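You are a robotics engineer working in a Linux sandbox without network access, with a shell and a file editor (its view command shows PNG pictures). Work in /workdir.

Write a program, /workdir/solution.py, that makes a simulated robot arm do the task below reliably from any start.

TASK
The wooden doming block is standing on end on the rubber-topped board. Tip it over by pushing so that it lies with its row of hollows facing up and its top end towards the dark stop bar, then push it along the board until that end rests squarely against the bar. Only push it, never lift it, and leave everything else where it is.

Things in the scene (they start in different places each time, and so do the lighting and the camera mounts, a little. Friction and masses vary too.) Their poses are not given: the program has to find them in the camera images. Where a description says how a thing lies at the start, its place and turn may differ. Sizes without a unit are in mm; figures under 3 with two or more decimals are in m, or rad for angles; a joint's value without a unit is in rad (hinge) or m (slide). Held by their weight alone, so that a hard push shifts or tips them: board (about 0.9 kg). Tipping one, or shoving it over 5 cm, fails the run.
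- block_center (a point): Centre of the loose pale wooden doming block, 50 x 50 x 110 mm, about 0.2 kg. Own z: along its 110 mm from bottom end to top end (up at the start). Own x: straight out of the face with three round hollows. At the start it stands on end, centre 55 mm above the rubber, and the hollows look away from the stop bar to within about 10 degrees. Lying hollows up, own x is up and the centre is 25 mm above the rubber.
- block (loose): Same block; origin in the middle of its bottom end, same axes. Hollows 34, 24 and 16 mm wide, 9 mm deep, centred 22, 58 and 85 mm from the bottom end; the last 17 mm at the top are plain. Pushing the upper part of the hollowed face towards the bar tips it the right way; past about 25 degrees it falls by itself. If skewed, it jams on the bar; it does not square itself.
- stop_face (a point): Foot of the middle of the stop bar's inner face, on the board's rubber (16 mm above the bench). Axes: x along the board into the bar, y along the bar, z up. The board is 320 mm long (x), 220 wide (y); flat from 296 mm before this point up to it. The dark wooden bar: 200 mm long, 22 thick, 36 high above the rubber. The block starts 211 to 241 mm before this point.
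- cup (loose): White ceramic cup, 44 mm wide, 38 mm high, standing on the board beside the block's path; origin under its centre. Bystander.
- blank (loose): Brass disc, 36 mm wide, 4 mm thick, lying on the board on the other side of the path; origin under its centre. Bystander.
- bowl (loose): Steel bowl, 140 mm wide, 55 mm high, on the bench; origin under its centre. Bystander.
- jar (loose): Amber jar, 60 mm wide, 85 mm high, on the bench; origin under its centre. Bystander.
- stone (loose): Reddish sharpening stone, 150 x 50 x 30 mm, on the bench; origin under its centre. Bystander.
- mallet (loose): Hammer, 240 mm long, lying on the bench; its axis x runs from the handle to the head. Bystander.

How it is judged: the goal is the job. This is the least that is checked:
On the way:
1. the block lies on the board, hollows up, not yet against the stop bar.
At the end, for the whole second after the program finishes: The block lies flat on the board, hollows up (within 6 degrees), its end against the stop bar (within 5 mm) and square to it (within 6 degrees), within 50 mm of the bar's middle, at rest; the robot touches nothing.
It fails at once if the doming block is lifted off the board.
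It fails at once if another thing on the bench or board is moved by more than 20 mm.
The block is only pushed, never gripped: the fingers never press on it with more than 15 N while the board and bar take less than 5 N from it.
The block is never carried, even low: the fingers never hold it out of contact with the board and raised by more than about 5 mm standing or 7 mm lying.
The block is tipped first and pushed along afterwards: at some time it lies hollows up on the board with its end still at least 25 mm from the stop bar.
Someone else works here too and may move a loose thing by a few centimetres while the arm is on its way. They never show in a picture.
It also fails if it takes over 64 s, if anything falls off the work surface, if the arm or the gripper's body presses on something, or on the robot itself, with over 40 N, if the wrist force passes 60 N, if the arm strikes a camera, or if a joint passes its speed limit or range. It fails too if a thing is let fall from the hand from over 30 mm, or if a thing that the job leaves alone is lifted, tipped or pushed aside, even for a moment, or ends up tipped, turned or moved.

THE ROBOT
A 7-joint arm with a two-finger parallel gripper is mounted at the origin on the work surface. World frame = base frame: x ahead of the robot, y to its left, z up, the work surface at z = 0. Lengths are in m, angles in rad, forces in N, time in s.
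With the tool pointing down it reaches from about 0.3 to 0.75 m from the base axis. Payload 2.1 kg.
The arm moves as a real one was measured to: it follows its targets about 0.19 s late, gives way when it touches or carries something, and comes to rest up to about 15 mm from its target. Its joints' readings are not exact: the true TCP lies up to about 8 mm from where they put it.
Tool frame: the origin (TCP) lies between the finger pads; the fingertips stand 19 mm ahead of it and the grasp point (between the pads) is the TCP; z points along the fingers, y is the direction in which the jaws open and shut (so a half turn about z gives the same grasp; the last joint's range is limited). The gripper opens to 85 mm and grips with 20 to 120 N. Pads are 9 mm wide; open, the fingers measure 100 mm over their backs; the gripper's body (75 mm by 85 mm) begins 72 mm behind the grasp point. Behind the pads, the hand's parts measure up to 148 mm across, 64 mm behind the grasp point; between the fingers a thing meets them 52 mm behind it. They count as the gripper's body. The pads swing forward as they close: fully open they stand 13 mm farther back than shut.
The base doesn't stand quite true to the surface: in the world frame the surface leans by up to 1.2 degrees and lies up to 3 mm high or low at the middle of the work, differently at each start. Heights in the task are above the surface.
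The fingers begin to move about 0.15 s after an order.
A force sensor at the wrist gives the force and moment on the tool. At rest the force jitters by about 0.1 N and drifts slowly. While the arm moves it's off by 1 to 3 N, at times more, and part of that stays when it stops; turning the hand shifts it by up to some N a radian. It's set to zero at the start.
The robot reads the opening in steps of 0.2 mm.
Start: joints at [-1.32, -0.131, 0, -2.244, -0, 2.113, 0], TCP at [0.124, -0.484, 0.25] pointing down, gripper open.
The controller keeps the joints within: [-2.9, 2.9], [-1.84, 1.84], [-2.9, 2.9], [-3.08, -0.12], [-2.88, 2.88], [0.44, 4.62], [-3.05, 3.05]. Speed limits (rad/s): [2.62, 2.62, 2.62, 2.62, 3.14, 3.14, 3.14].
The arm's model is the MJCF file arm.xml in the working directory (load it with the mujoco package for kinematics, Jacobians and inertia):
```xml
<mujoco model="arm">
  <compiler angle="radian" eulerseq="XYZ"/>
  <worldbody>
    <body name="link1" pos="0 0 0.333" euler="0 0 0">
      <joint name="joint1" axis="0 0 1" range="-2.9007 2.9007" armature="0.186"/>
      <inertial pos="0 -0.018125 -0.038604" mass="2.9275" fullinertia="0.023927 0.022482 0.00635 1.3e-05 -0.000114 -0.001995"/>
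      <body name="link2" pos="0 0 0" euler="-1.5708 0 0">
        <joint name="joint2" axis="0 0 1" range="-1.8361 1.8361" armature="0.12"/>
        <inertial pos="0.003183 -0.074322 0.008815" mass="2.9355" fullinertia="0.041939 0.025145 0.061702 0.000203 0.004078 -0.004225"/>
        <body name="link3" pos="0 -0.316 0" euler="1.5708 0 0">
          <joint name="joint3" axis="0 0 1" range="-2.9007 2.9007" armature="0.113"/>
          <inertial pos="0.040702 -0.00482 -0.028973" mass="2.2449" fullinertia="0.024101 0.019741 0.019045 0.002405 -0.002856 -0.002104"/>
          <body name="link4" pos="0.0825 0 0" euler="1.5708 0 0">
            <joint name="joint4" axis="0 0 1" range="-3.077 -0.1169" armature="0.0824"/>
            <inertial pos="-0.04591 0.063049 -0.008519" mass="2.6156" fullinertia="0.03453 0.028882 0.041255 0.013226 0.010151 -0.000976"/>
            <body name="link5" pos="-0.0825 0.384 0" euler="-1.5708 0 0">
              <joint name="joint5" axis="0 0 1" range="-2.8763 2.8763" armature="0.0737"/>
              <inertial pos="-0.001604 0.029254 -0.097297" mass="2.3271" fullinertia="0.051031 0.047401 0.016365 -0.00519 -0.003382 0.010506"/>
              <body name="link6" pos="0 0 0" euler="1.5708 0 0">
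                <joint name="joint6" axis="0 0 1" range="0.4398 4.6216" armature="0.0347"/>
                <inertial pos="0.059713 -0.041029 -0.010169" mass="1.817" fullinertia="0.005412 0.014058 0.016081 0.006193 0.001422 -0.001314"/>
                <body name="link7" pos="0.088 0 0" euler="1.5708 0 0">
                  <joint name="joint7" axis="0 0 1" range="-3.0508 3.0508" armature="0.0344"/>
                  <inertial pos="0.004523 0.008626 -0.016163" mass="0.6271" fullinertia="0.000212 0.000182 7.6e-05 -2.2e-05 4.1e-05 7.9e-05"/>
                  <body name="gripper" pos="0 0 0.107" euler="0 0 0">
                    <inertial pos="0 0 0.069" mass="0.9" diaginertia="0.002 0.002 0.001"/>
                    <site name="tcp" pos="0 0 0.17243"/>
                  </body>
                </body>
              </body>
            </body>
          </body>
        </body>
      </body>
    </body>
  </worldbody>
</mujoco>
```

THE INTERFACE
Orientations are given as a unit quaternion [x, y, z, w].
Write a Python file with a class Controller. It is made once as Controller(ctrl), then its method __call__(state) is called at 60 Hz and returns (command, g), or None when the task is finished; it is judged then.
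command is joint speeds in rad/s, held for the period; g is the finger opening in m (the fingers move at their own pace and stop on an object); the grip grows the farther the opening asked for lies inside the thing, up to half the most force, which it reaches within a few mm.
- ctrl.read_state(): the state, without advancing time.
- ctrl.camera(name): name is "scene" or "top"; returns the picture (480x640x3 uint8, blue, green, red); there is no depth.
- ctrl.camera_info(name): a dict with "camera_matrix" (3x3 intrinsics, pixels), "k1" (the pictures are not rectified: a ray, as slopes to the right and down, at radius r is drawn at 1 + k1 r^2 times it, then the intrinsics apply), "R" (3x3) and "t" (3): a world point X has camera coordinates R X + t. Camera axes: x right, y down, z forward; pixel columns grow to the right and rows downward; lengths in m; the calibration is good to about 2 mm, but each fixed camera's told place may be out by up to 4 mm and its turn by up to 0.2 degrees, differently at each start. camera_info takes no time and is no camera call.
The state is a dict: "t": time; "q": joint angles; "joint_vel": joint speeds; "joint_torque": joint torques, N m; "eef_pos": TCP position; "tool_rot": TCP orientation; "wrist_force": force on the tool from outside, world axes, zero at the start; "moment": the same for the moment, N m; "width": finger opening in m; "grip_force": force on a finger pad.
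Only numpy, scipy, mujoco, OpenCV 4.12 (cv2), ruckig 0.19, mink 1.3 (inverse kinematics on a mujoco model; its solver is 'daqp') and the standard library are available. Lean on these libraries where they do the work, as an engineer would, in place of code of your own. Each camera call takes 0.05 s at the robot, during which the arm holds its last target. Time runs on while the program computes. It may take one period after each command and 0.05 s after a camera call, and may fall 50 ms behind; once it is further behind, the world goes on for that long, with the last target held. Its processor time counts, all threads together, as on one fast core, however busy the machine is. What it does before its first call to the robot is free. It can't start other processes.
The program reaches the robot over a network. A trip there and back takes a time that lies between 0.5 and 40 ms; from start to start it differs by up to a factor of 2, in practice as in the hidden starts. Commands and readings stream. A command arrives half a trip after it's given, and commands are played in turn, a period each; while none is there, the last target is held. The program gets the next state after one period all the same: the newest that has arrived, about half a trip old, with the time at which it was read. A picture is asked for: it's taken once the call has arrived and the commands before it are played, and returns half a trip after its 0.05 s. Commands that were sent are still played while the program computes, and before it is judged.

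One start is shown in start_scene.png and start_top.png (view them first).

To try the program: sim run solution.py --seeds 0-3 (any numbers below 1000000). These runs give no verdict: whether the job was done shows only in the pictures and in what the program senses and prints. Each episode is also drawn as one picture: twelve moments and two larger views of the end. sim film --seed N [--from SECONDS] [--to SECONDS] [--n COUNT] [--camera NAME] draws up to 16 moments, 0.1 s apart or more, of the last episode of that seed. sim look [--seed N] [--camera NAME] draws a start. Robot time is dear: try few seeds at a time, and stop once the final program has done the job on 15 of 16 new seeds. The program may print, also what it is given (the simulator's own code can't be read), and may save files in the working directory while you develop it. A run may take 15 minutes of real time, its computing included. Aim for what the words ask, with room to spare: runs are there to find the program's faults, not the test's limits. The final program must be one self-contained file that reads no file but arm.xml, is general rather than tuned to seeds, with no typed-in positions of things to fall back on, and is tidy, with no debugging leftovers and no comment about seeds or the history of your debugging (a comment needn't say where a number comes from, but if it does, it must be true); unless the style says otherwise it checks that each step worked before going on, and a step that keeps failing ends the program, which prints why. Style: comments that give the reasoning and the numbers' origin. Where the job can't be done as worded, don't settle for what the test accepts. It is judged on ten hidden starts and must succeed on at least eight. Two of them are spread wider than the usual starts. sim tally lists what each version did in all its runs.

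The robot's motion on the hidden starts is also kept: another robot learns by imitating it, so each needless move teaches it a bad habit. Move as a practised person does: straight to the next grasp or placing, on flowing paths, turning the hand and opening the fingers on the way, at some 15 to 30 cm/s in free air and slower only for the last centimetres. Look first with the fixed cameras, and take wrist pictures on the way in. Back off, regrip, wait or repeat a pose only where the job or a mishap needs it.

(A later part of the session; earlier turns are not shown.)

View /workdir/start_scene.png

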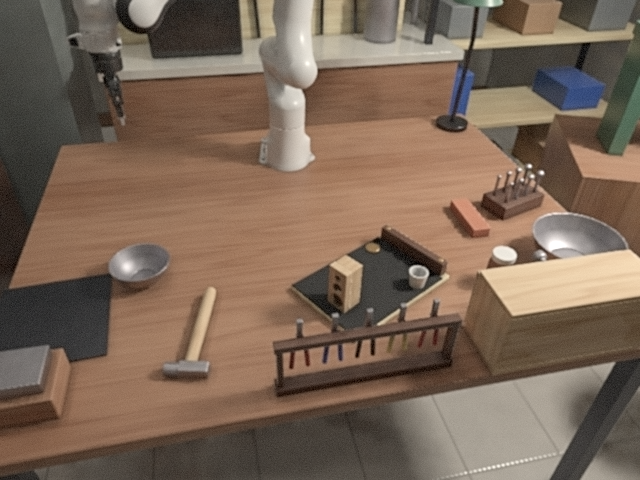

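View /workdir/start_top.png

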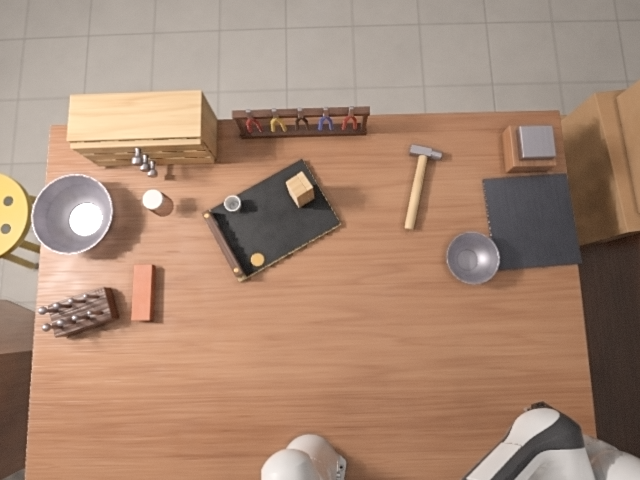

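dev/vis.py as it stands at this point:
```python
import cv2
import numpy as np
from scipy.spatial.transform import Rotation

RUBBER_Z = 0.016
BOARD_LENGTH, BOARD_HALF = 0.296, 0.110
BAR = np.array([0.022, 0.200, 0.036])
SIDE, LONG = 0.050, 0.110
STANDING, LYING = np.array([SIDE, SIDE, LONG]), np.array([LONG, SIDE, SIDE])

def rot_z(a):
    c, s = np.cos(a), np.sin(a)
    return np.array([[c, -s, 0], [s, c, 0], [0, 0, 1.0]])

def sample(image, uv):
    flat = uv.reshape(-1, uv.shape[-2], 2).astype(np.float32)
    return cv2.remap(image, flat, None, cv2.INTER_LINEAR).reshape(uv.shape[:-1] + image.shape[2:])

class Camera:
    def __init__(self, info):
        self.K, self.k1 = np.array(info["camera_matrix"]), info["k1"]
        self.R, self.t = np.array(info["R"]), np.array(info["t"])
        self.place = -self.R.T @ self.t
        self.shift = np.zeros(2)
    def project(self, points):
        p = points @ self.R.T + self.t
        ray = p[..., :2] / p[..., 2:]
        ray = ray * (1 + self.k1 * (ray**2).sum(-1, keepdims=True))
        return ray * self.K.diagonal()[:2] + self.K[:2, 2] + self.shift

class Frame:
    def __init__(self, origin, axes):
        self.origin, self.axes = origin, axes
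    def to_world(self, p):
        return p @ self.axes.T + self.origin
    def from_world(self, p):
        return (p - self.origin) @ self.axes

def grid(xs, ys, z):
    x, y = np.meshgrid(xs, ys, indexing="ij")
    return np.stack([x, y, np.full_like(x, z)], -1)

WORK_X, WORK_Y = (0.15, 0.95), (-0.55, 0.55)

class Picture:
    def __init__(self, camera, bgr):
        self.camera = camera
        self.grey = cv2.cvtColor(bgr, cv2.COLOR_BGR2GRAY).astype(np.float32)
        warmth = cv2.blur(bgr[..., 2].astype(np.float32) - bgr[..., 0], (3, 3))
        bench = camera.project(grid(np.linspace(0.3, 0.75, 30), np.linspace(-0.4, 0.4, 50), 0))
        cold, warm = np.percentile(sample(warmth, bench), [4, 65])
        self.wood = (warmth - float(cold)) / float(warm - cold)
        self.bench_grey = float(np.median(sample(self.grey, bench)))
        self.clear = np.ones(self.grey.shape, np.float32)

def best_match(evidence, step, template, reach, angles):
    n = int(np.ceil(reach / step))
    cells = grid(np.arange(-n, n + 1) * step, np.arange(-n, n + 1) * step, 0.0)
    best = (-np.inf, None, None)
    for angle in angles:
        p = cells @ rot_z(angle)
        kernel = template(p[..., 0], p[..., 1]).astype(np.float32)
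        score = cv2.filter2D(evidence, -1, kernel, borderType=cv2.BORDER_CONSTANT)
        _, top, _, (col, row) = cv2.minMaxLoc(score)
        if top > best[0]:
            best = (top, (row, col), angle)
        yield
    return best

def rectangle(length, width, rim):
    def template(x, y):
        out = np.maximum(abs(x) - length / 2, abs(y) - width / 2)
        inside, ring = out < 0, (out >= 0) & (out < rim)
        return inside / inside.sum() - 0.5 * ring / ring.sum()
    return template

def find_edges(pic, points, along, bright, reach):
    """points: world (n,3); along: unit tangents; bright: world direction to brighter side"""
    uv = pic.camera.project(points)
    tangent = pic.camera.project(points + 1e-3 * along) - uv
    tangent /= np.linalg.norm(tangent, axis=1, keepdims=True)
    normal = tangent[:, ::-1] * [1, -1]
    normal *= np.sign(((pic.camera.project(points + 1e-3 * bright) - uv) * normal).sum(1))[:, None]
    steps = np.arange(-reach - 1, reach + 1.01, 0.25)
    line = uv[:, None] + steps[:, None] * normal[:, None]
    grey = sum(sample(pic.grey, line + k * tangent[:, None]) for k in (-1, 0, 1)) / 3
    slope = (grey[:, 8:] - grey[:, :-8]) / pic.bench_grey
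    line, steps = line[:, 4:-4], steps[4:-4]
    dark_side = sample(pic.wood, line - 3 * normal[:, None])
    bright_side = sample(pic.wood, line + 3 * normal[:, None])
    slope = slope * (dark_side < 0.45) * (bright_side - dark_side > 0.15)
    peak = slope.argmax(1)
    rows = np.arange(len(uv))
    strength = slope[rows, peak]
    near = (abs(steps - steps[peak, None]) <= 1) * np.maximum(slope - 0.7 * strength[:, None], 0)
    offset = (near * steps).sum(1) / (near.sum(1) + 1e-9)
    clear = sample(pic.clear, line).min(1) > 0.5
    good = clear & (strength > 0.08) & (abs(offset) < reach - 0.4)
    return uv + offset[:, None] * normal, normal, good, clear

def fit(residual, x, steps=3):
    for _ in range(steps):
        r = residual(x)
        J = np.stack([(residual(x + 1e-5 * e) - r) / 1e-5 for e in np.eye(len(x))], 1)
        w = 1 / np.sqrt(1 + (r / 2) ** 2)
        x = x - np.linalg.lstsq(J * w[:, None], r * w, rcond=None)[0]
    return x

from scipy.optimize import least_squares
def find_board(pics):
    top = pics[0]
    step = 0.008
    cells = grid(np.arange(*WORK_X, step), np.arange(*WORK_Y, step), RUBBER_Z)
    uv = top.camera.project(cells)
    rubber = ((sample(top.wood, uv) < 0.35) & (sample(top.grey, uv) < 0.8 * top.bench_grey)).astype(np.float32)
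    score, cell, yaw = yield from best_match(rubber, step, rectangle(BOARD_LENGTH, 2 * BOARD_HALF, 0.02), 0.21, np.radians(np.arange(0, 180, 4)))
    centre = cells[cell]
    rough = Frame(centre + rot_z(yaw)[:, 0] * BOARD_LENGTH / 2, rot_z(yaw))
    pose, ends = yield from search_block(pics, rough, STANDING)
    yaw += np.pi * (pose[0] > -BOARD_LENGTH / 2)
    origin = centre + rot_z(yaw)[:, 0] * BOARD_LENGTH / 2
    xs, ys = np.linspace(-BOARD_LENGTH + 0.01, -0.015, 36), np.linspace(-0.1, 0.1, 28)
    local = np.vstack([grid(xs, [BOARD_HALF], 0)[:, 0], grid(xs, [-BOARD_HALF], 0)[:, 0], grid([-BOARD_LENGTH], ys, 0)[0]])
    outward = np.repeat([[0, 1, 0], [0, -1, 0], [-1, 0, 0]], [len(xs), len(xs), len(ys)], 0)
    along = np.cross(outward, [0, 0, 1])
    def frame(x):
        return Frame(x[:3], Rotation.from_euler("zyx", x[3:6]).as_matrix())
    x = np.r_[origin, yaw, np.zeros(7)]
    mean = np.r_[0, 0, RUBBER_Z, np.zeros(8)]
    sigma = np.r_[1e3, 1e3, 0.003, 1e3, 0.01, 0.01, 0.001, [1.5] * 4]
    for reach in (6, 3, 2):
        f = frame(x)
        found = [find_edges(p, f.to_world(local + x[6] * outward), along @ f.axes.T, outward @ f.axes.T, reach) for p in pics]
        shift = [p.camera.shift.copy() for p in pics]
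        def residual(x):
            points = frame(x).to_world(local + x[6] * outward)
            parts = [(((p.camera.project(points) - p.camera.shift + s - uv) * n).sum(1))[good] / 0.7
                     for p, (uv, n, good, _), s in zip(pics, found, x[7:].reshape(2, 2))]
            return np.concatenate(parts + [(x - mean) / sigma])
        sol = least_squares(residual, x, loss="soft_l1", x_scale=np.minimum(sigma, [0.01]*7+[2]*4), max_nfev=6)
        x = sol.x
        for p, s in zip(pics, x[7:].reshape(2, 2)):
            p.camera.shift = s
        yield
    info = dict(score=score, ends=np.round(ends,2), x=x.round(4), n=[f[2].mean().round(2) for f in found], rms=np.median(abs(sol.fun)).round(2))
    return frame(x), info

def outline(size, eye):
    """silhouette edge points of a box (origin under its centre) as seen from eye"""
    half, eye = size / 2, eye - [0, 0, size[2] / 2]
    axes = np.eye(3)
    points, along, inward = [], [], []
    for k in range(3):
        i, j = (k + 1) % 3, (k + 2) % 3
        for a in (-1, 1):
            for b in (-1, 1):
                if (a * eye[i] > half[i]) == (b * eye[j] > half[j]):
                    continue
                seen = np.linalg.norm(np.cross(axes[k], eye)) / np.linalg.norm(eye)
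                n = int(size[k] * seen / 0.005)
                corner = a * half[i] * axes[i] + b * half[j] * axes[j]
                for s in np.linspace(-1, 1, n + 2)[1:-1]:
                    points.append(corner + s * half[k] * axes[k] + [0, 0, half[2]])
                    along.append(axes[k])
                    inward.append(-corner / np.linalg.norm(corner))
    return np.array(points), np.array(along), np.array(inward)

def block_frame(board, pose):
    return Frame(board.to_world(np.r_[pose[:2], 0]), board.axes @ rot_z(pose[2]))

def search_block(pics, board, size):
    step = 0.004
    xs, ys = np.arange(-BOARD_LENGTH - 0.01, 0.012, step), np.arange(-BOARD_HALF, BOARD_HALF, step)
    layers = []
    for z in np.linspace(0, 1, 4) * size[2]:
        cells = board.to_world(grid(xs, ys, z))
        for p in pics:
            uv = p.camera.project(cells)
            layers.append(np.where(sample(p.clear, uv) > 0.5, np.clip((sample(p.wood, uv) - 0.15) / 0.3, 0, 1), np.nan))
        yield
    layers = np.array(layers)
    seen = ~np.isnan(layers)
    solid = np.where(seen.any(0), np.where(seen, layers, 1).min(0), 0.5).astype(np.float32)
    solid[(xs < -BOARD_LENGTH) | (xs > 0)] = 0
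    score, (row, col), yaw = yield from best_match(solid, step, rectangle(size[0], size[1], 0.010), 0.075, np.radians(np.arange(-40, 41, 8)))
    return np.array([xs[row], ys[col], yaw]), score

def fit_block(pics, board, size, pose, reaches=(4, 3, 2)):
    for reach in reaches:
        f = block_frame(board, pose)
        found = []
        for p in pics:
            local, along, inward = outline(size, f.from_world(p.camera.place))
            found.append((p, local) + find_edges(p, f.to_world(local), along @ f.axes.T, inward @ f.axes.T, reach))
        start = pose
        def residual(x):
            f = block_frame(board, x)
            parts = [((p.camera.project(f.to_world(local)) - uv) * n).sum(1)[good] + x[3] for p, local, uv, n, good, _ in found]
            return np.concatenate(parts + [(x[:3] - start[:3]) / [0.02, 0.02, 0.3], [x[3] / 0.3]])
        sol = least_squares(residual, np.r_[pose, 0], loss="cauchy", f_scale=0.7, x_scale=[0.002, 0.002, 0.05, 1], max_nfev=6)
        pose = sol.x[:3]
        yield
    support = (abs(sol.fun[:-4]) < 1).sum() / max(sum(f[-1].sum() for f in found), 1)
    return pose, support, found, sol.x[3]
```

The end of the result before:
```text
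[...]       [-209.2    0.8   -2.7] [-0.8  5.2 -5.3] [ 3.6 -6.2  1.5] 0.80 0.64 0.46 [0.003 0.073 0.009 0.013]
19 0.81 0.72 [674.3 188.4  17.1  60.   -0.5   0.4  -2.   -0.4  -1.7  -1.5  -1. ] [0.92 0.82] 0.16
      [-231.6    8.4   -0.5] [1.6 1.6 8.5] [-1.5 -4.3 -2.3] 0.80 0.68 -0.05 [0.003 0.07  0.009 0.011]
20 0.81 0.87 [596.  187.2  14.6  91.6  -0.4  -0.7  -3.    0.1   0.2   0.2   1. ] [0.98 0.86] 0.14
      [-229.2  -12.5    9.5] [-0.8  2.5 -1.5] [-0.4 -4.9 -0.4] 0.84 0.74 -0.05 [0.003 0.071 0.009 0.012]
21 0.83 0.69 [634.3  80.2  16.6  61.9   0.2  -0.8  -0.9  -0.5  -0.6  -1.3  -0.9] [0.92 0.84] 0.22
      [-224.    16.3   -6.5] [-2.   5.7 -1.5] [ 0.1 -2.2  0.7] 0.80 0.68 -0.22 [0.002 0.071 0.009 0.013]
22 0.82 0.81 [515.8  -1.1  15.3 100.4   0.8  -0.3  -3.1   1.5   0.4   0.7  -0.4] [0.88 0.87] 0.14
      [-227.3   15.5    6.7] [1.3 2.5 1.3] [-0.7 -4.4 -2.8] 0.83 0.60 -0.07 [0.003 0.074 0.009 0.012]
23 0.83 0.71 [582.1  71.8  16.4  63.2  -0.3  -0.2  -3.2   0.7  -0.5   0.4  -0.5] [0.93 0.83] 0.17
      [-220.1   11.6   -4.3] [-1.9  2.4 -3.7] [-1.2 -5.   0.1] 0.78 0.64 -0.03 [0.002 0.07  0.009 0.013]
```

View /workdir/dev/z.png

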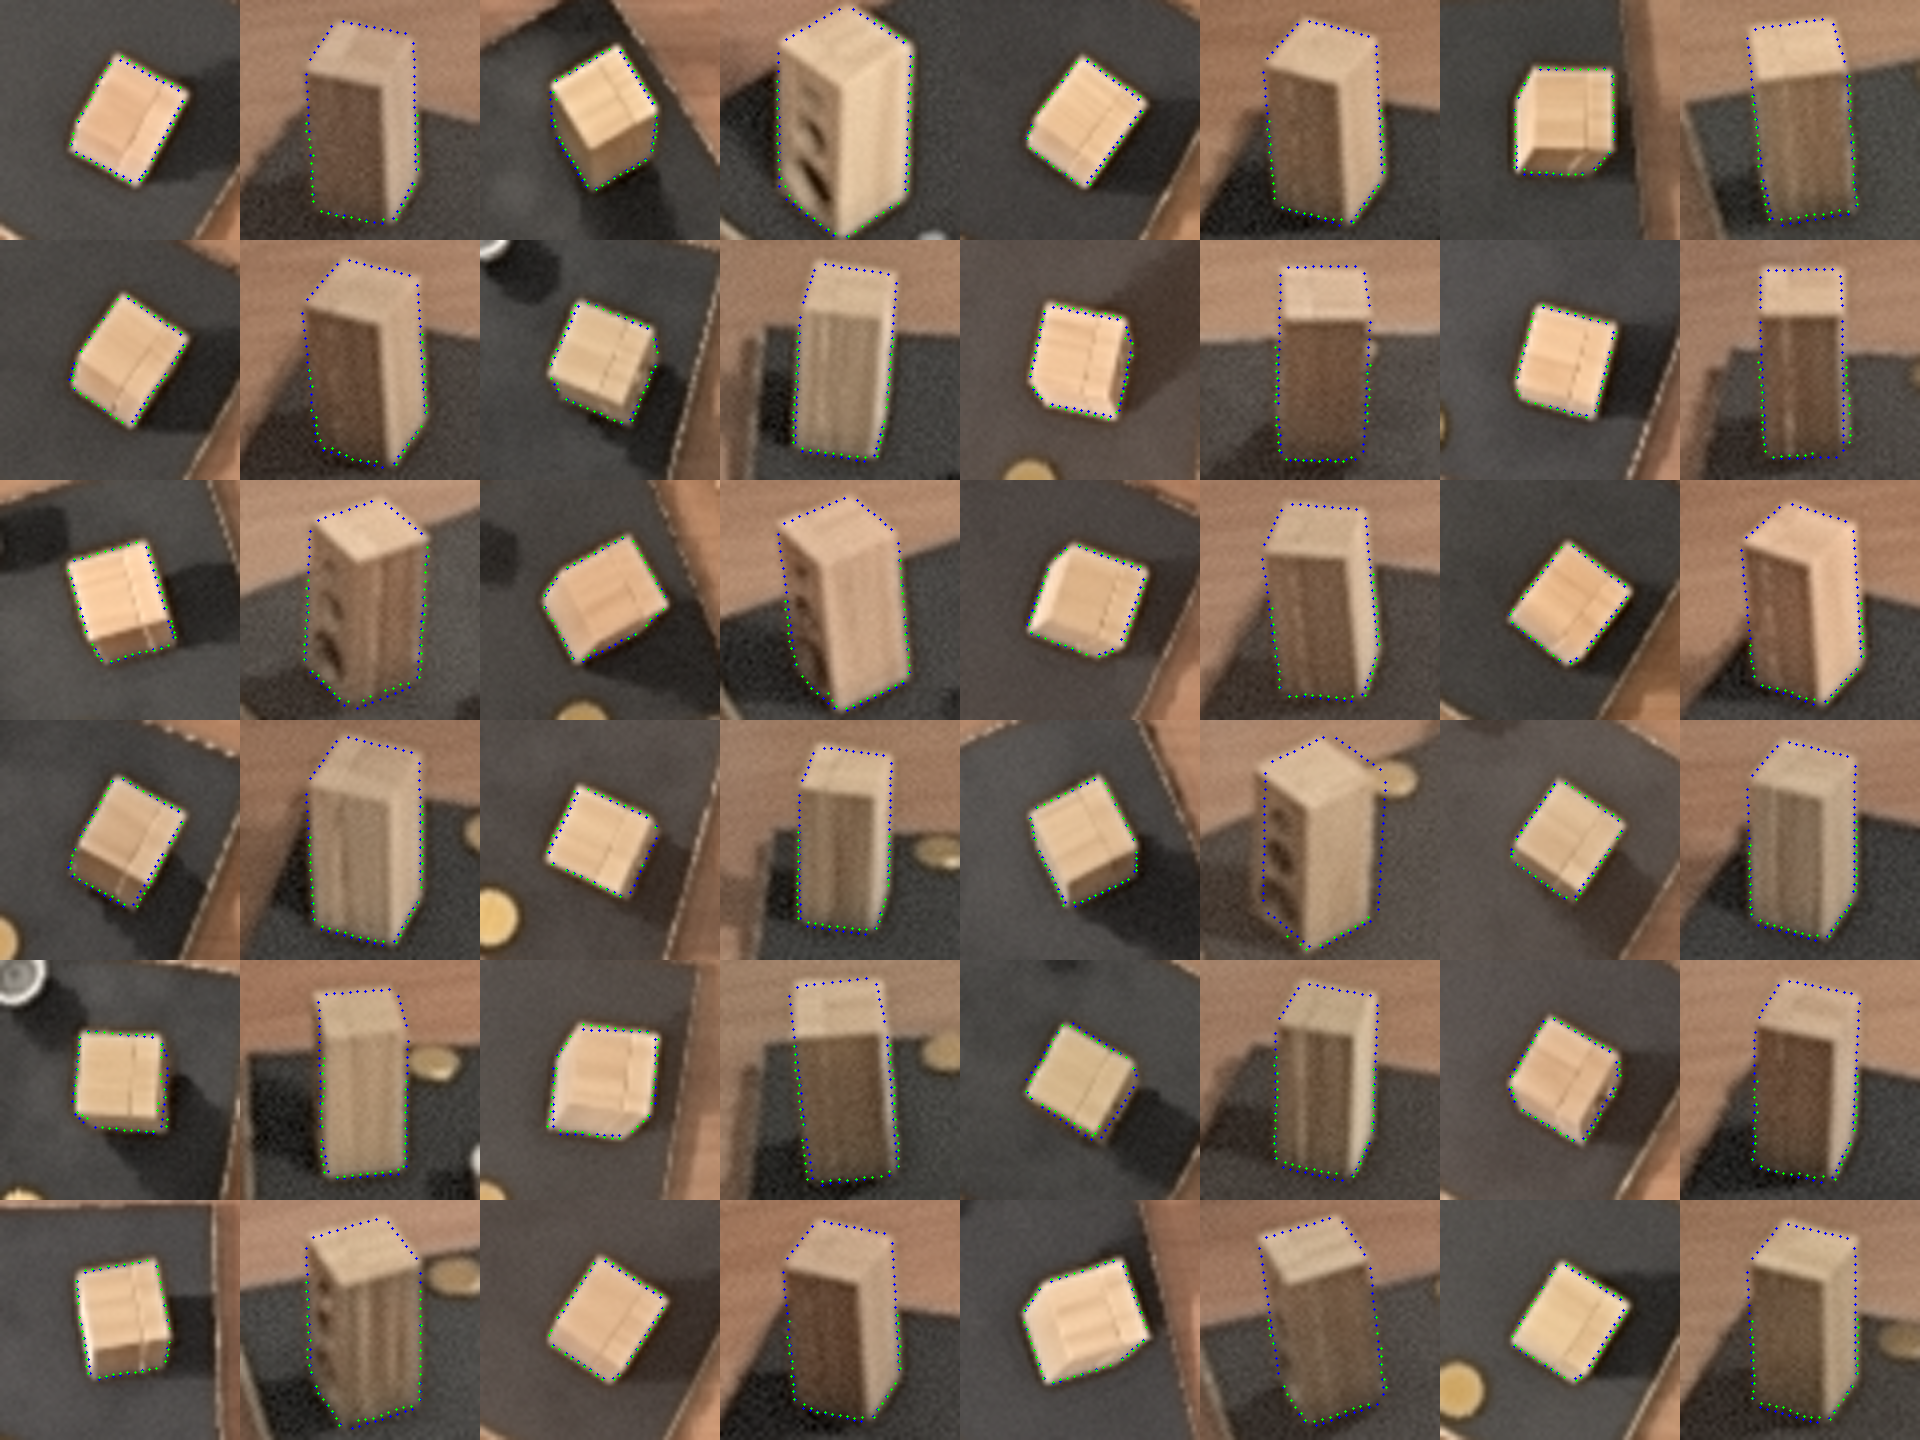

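```bash
cd /workdir; cat > dev/tp.py <<'E'
import sys;sys.path.insert(0,'dev')
from vis import *
import pickle
def run(g):
    while True:
        try: next(g)
        except StopIteration as e: return e.value
rows=[]
for s in [0,1,3,6,7,9,14,17,19,21]:
    d=pickle.load(open(f'dev/cap/s{s}.pkl','rb'))
    pics=[Picture(Camera(d[n+'_info']),d[n][0]) for n in('top','scene')]
    b,info=run(find_board(pics))
    r=[]
    for n,p in zip(('top','scene'),pics):
        im=d[n][0].astype(np.float32)
        o=np.linspace(-0.025,0.035,121)
        for e in range(4):
            if e<2: P=grid(np.linspace(-.28,-.03,80),(0.11+o)*(1-2*e),0)
            else: P=grid(-0.296-o if e==2 else o,np.linspace(-.07,.07,80),0).transpose(1,0,2)
            pr=np.median(sample(im,p.camera.project(b.to_world(P))),0)
            t=np.full((150,121,3),255,np.uint8); t[110:]=pr.astype(np.uint8)
            cv2.line(t,(50,0),(50,110),(200,200,200))
            for c,col in((0,(255,0,0)),(2,(0,0,255))): cv2.polylines(t,[np.c_[np.arange(121),110-pr[:,c]*.45].astype(np.int32)],False,col)
            r.append(cv2.resize(np.pad(t,((0,0),(0,3),(0,0))),None,fx=1.8,fy=1))
    rows.append(np.hstack(r))
cv2.imwrite('dev/z.png',np.vstack(rows))
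E
python dev/tp.py
```

View /workdir/dev/z.png

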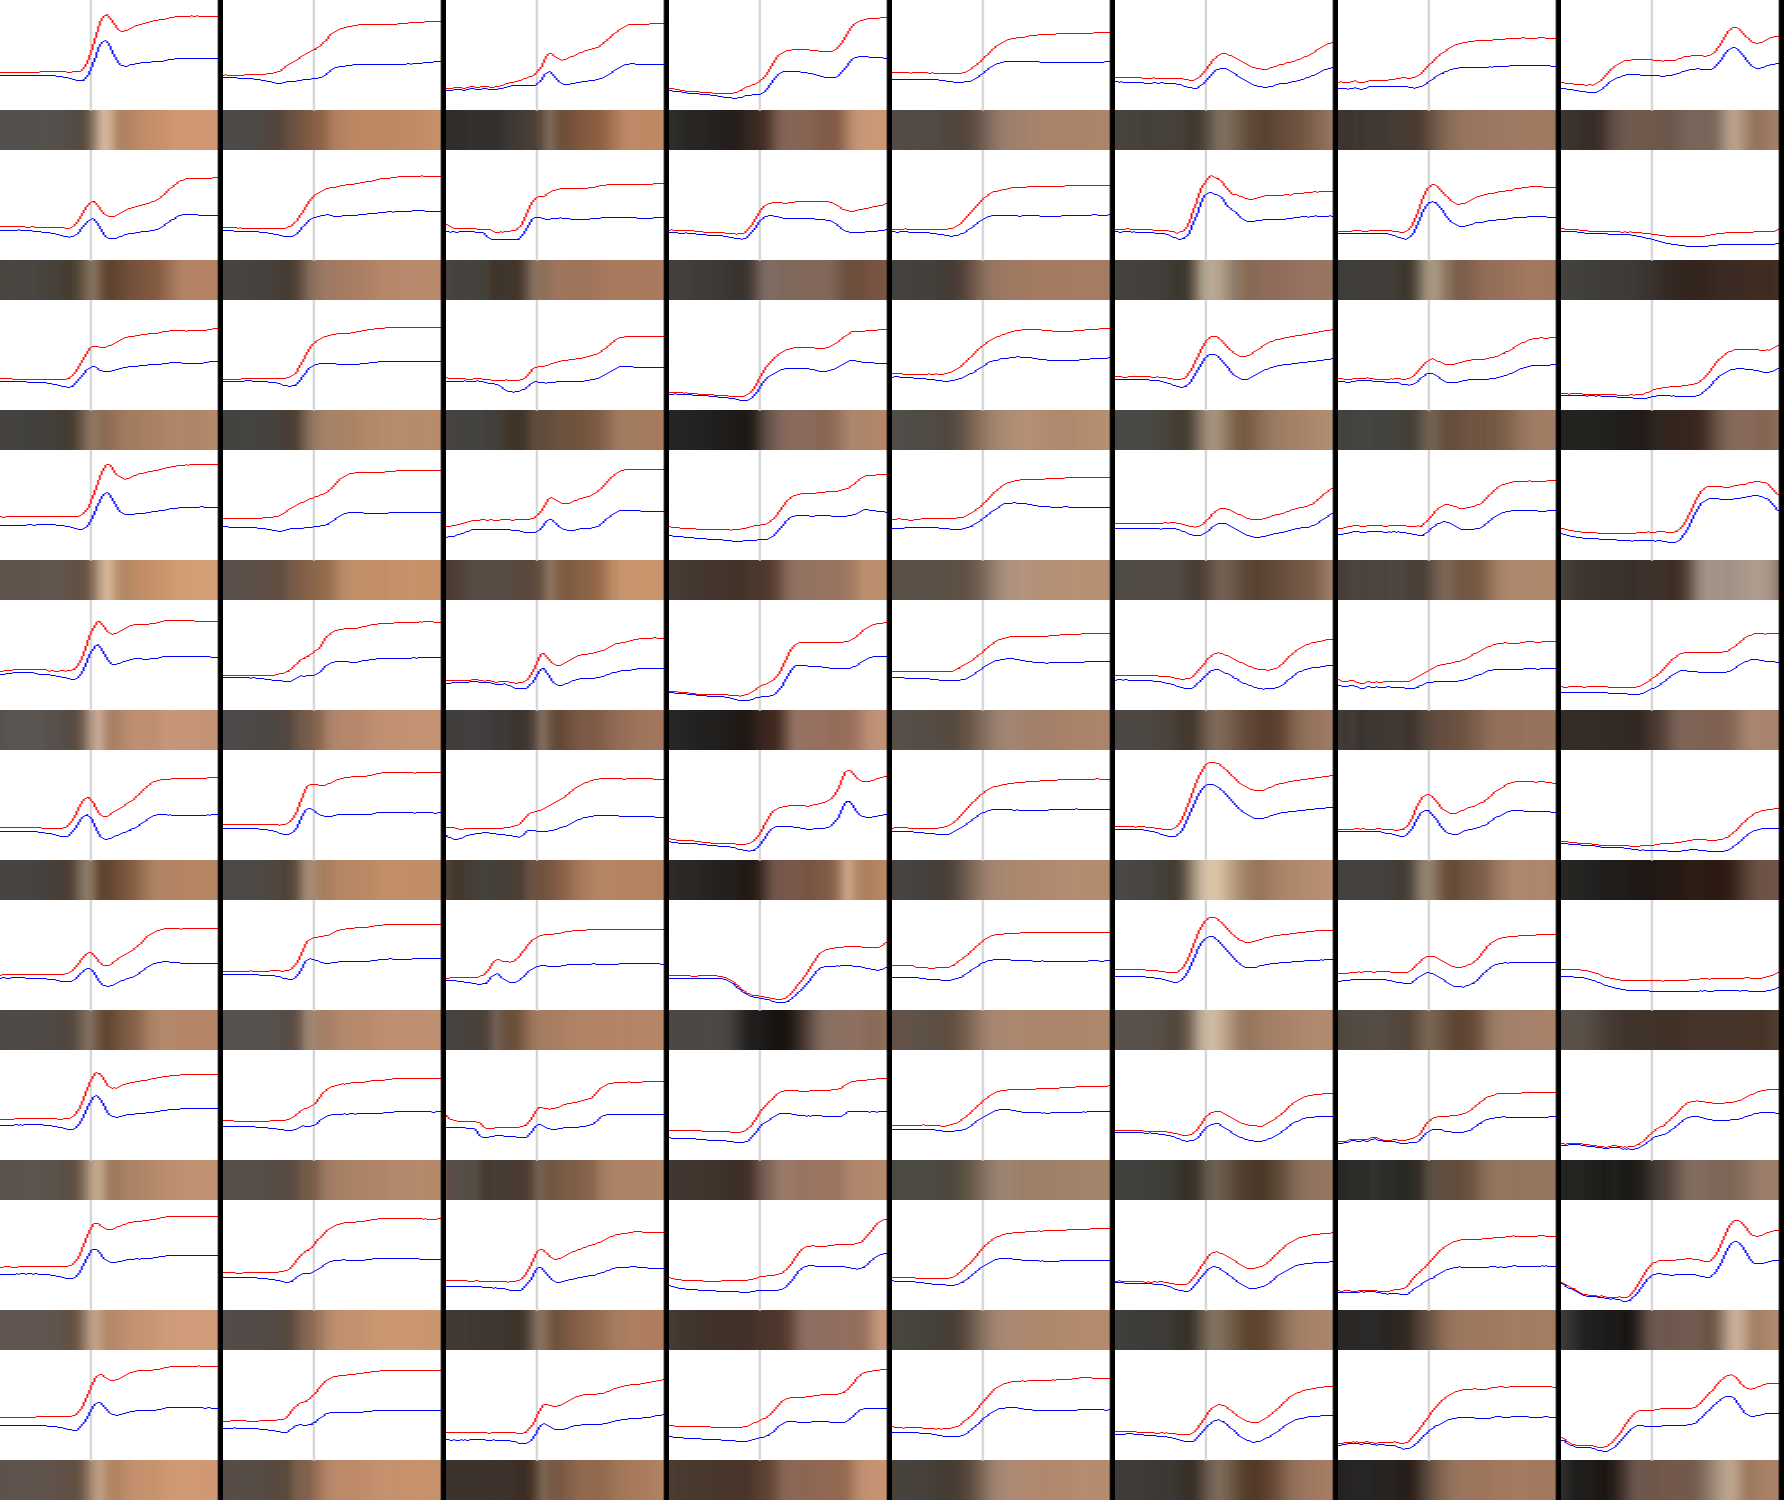

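```bash
cd /workdir; python - <<'E'
s=open('dev/vis.py').read()
a=s.index("    slope = slope * (dark_side");b=s.index("    clear = sample(pic.clear, line)")
s=s[:a]+'''    valid = (dark_side < 0.45) & (bright_side - dark_side > 0.15)
    middle, before, after = slope[:, 1:-1], slope[:, :-2], slope[:, 2:]
    floor = np.maximum(0.06, 0.25 * (slope * valid).max(1, keepdims=True))
    peaks = valid[:, 1:-1] & (middle > floor) & (middle >= before) & (middle > after)
    first = steps[1:-1][peaks.argmax(1)]
    weight = (abs(steps - first[:, None]) <= 0.5) * np.maximum(slope, 0) ** 4
    offset = (weight * steps).sum(1) / (weight.sum(1) + 1e-12)
'''+s[b:]
s=s.replace("good = clear & (strength > 0.08) & (abs(offset) < reach - 0.4)","good = clear & peaks.any(1)")
s=s.replace("mean = np.r_[0, 0, RUBBER_Z, np.zeros(8)]","mean = np.r_[0, 0, RUBBER_Z, 0,0,0,-0.0035,np.zeros(4)]")
s=s.replace("0.01, 0.01, 0.001, [1.5] * 4]","0.01, 0.01, 0.0002, [1.5] * 4]")
s=s.replace("x = np.r_[origin, yaw, np.zeros(7)]","x = np.r_[origin, yaw, 0,0,-.0035,np.zeros(4)]")
s=s.replace("""        found = [find_edges(p, f.to_world(local + x[6] * outward), along @ f.axes.T, outward @ f.axes.T, reach) for p in pics]""",
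"""        rims = [local - np.outer(((f.from_world(p.camera.place) - local) * outward).sum(1) > 0, [0, 0, THICK]) for p in pics]
        found = [find_edges(p, f.to_world(rim + x[6] * outward), along @ f.axes.T, outward @ f.axes.T, reach) for p, rim in zip(pics, rims)]""")
s=s.replace("""            points = frame(x).to_world(local + x[6] * outward)
            parts = [(((p.camera.project(points) -""","""            g = frame(x)
            parts = [(((p.camera.project(g.to_world(rim + x[6] * outward)) -""").replace("for p, (uv, n, good, _), s in zip(pics, found, x[7","for p, rim, (uv, n, good, _), s in zip(pics, rims, found, x[7")
s=s.replace("RUBBER_Z = 0.016","RUBBER_Z = 0.016\nTHICK=0.002")
open('dev/vis.py','w').write(s)
E
python dev/tv.py
```

```text
0 0.82 0.65 [664.1  42.1  26.5  56.7   0.2   0.5  -3.3  -0.4  -0.5  -1.   -0.7] [0.93 0.82] 0.13
      [-216.5   13.9    4.6] [-1.5  0.1  3.4] [-1.5 -2.   0.1] 0.83 0.70 -0.13 [0.006 0.068 0.008 0.011]
1 0.82 0.83 [572.  141.8  15.9 120.8   0.9   0.   -3.4  -1.7   2.1  -1.1   0.5] [0.93 0.74] 0.11
      [-231.7   -2.6   -1.1] [-2.3  0.6  1.1] [-1.9 -0.4  0.3] 0.86 0.85 -0.17 [0.004 0.064 0.008 0.011]
2 0.81 0.83 [654.2  76.9  19.   62.   -0.3   0.7  -3.4   0.3  -0.4   0.1  -0.1] [0.93 0.82] 0.21
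      [-222.8    7.5   -7.8] [ 0.8  2.5 -8.2] [ 0.2 -3.7 -1.8] 0.84 0.69 -0.24 [0.003 0.066 0.008 0.011]
3 0.83 0.86 [555.5  54.1  18.5  95.7  -1.2   0.4  -3.1   0.5   0.2   0.4   1.6] [0.92 0.87] 0.19
      [-237.8   -1.4   -3.4] [-0.2  3.4 -4.6] [-0.9 -6.5 -0.2] 0.84 0.74 -0.09 [0.003 0.066 0.008 0.012]
4 0.82 0.77 [663.9  62.2  20.6  61.2   0.7  -0.1  -3.   -0.2   0.2  -0.4   0. ] [0.91 0.78] 0.2
      [-222.    -1.9   -6.2] [-0.   3.9 -1.8] [-1.6 -1.6 -0.5] 0.81 0.70 -0.06 [0.002 0.066 0.008 0.011]
5 0.82 0.87 [587.3 263.7  18.5  75.    0.2   1.1  -3.4  -0.3  -0.3  -0.4  -0.6] [0.94 0.86] 0.18
      [-239.4   -3.4   -9.4] [ 1.4  1.4 -6.6] [ 0.4 -4.8 -0.1] 0.88 0.77 -0.17 [0.002 0.065 0.008 0.011]
6 0.81 0.75 [603.3 231.7  17.1  81.6   0.7   0.2  -3.3   0.1   0.7   0.3   0.3] [0.87 0.92] 0.23
      [-211.1    4.5   -1.2] [ 1.1  5.5 -6.8] [ 0.4 -3.1 -2.6] 0.74 0.70 -0.17 [0.002 0.066 0.008 0.011]
7 0.83 0.82 [548.9 171.2  17.5  71.3  -0.3   0.9  -3.5   0.6  -0.6   0.3  -0.9] [0.93 0.84] 0.24
      [-231.6   11.9    6.7] [-2.4  2.1  1.3] [ 0.7 -7.7 -5.7] 0.83 0.59 -0.30 [0.002 0.065 0.008 0.011]
8 0.82 0.85 [505.3 267.7  16.2 109.7   0.3   0.1  -3.3  -0.    1.1   0.3   1.5] [0.98 0.87] 0.07
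      [-214.5   -3.7   -1.5] [0.5 1.7 1.5] [-2.8 -4.5 -1.5] 0.84 0.73 -0.17 [0.002 0.065 0.008 0.01 ]
9 0.82 0.86 [487.1   1.1  14.1 109.    0.4  -0.1  -3.9   0.4  -0.3   0.3  -2. ] [0.95 0.9 ] 0.07
      [-218.9   11.8    7.8] [0.9 2.2 0.2] [ 0.2 -2.5 -2.8] 0.87 0.75 -0.08 [0.003 0.064 0.008 0.011]
10 0.82 0.84 [580.3   0.2  16.   65.7   0.6   0.7  -3.5   0.4   0.5   0.3   0. ] [0.9 0.8] 0.25
      [-224.3  -10.3    4.8] [-1.7  0.3  3.2] [-0.7 -4.8  0.4] 0.84 0.71 -0.13 [0.002 0.066 0.008 0.011]
11 0.82 0.86 [593.2  37.6  17.6  57.8  -0.3  -0.3  -3.3  -1.1   0.4  -0.5   1.5] [0.97 0.79] 0.16
      [-235.9   14.4   -6.5] [ 1.9 -0.4 -1.5] [-0.3 -2.9 -1.9] 0.84 0.65 -0.20 [0.003 0.064 0.008 0.011]
12 0.82 0.87 [666.3  92.5  15.2  67.8  -0.8  -0.5  -3.5  -0.8   0.1  -0.3   1. ] [0.98 0.79] 0.18
      [-229.8   -8.1   -6.2] [-0.2  2.1 -1.8] [-0.8 -2.3  1.5] 0.85 0.76 -0.17 [0.003 0.066 0.008 0.011]
13 0.81 0.86 [532.5 256.   16.7  73.5   0.1   0.2  -3.5  -0.1  -0.1  -0.3  -0.3] [0.97 0.88] 0.15
      [-238.7   12.4   -9.8] [ 0.7  5.6 -6.2] [ 1.5 -6.   0.7] 0.86 0.64 -0.17 [0.002 0.068 0.008 0.011]
14 0.83 0.84 [499.6 174.7  14.7 114.8  -0.2  -0.3  -3.6  -0.6   0.   -0.3   0.6] [0.94 0.84] 0.09
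      [-221.1    1.     3. ] [ 3.1 -3.   5. ] [-3.2 -2.5 -2. ] 0.80 0.75 -0.03 [0.003 0.064 0.008 0.011]
15 0.82 0.86 [577.5 120.4  16.5  58.7  -0.2   0.7  -3.4  -0.6   0.4  -0.1   0.8] [0.93 0.8 ] 0.1
      [-223.5  -11.1   -3.6] [-2.5  1.1 -4.4] [ 0.5 -4.4  1.7] 0.82 0.72 -0.12 [0.003 0.067 0.008 0.011]
16 0.82 0.86 [516.7 248.3  14.2  79.5   0.1  -0.2  -3.6   1.7   0.7   1.5   0.2] [0.95 0.87] 0.24
      [-220.2  -14.3    3.5] [-1.8  0.3  4.5] [-1.  -2.6  6.7] 0.87 0.63 0.14 [0.002 0.067 0.008 0.012]
17 0.83 0.88 [621.4  37.7  16.9  81.1  -0.2   1.   -3.2  -1.6   1.   -0.3   1.4] [0.86 0.86] 0.26
      [-235.4   -2.1    8.9] [-2.6  4.1 -0.9] [ 1.9 -5.2 -7. ] 0.84 0.71 -0.24 [0.002 0.066 0.008 0.011]
18 0.81 0.84 [587.2 196.2  14.9  61.3  -0.9   0.1  -3.6   0.1   0.    0.4   0.2] [0.94 0.87] 0.11
      [-210.3    1.1   -0.8] [ 0.3  4.9 -7.2] [-0.4 -4.7  1.3] 0.80 0.63 0.08 [0.002 0.069 0.008 0.011]
19 0.81 0.72 [673.5 187.4  19.3  60.   -0.3   0.4  -3.4  -0.6  -1.2  -1.4  -0.5] [0.9  0.81] 0.23
      [-230.7    7.6   -0.6] [0.7 2.4 8.6] [-1.7 -4.  -2.3] 0.81 0.70 -0.03 [0.002 0.064 0.008 0.011]
20 0.81 0.87 [595.6 187.   16.3  91.5  -0.8  -0.7  -3.4   0.1   0.2   0.3   1.3] [0.98 0.85] 0.19
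      [-228.9  -12.7    9.2] [-1.1  2.7 -1.2] [-0.3 -4.2 -0.6] 0.84 0.74 -0.10 [0.002 0.066 0.008 0.01 ]
21 0.83 0.69 [632.4  77.8  17.4  61.7   0.7  -0.3  -3.4  -0.9  -0.2  -1.2  -0.7] [0.91 0.84] 0.23
      [-221.    14.3   -6.2] [-1.   3.7 -1.8] [ 0.1 -3.4  0.3] 0.79 0.69 -0.12 [0.002 0.066 0.008 0.011]
22 0.82 0.81 [515.2  -1.6  16.  100.5   0.5  -0.2  -3.5   1.3   0.3   0.8  -0.3] [0.92 0.87] 0.12
      [-227.    15.     6.9] [1.  3.  1.1] [-0.8 -3.8 -3.2] 0.84 0.68 -0.12 [0.003 0.067 0.008 0.012]
23 0.83 0.71 [581.   72.5  17.1  63.2  -0.5  -0.4  -3.5   1.   -0.8   0.3  -0.3] [0.93 0.83] 0.22
      [-220.    11.2   -4.4] [-2.   2.8 -3.6] [-1.1 -4.1  0. ] 0.79 0.65 -0.07 [0.002 0.067 0.008 0.011]
```

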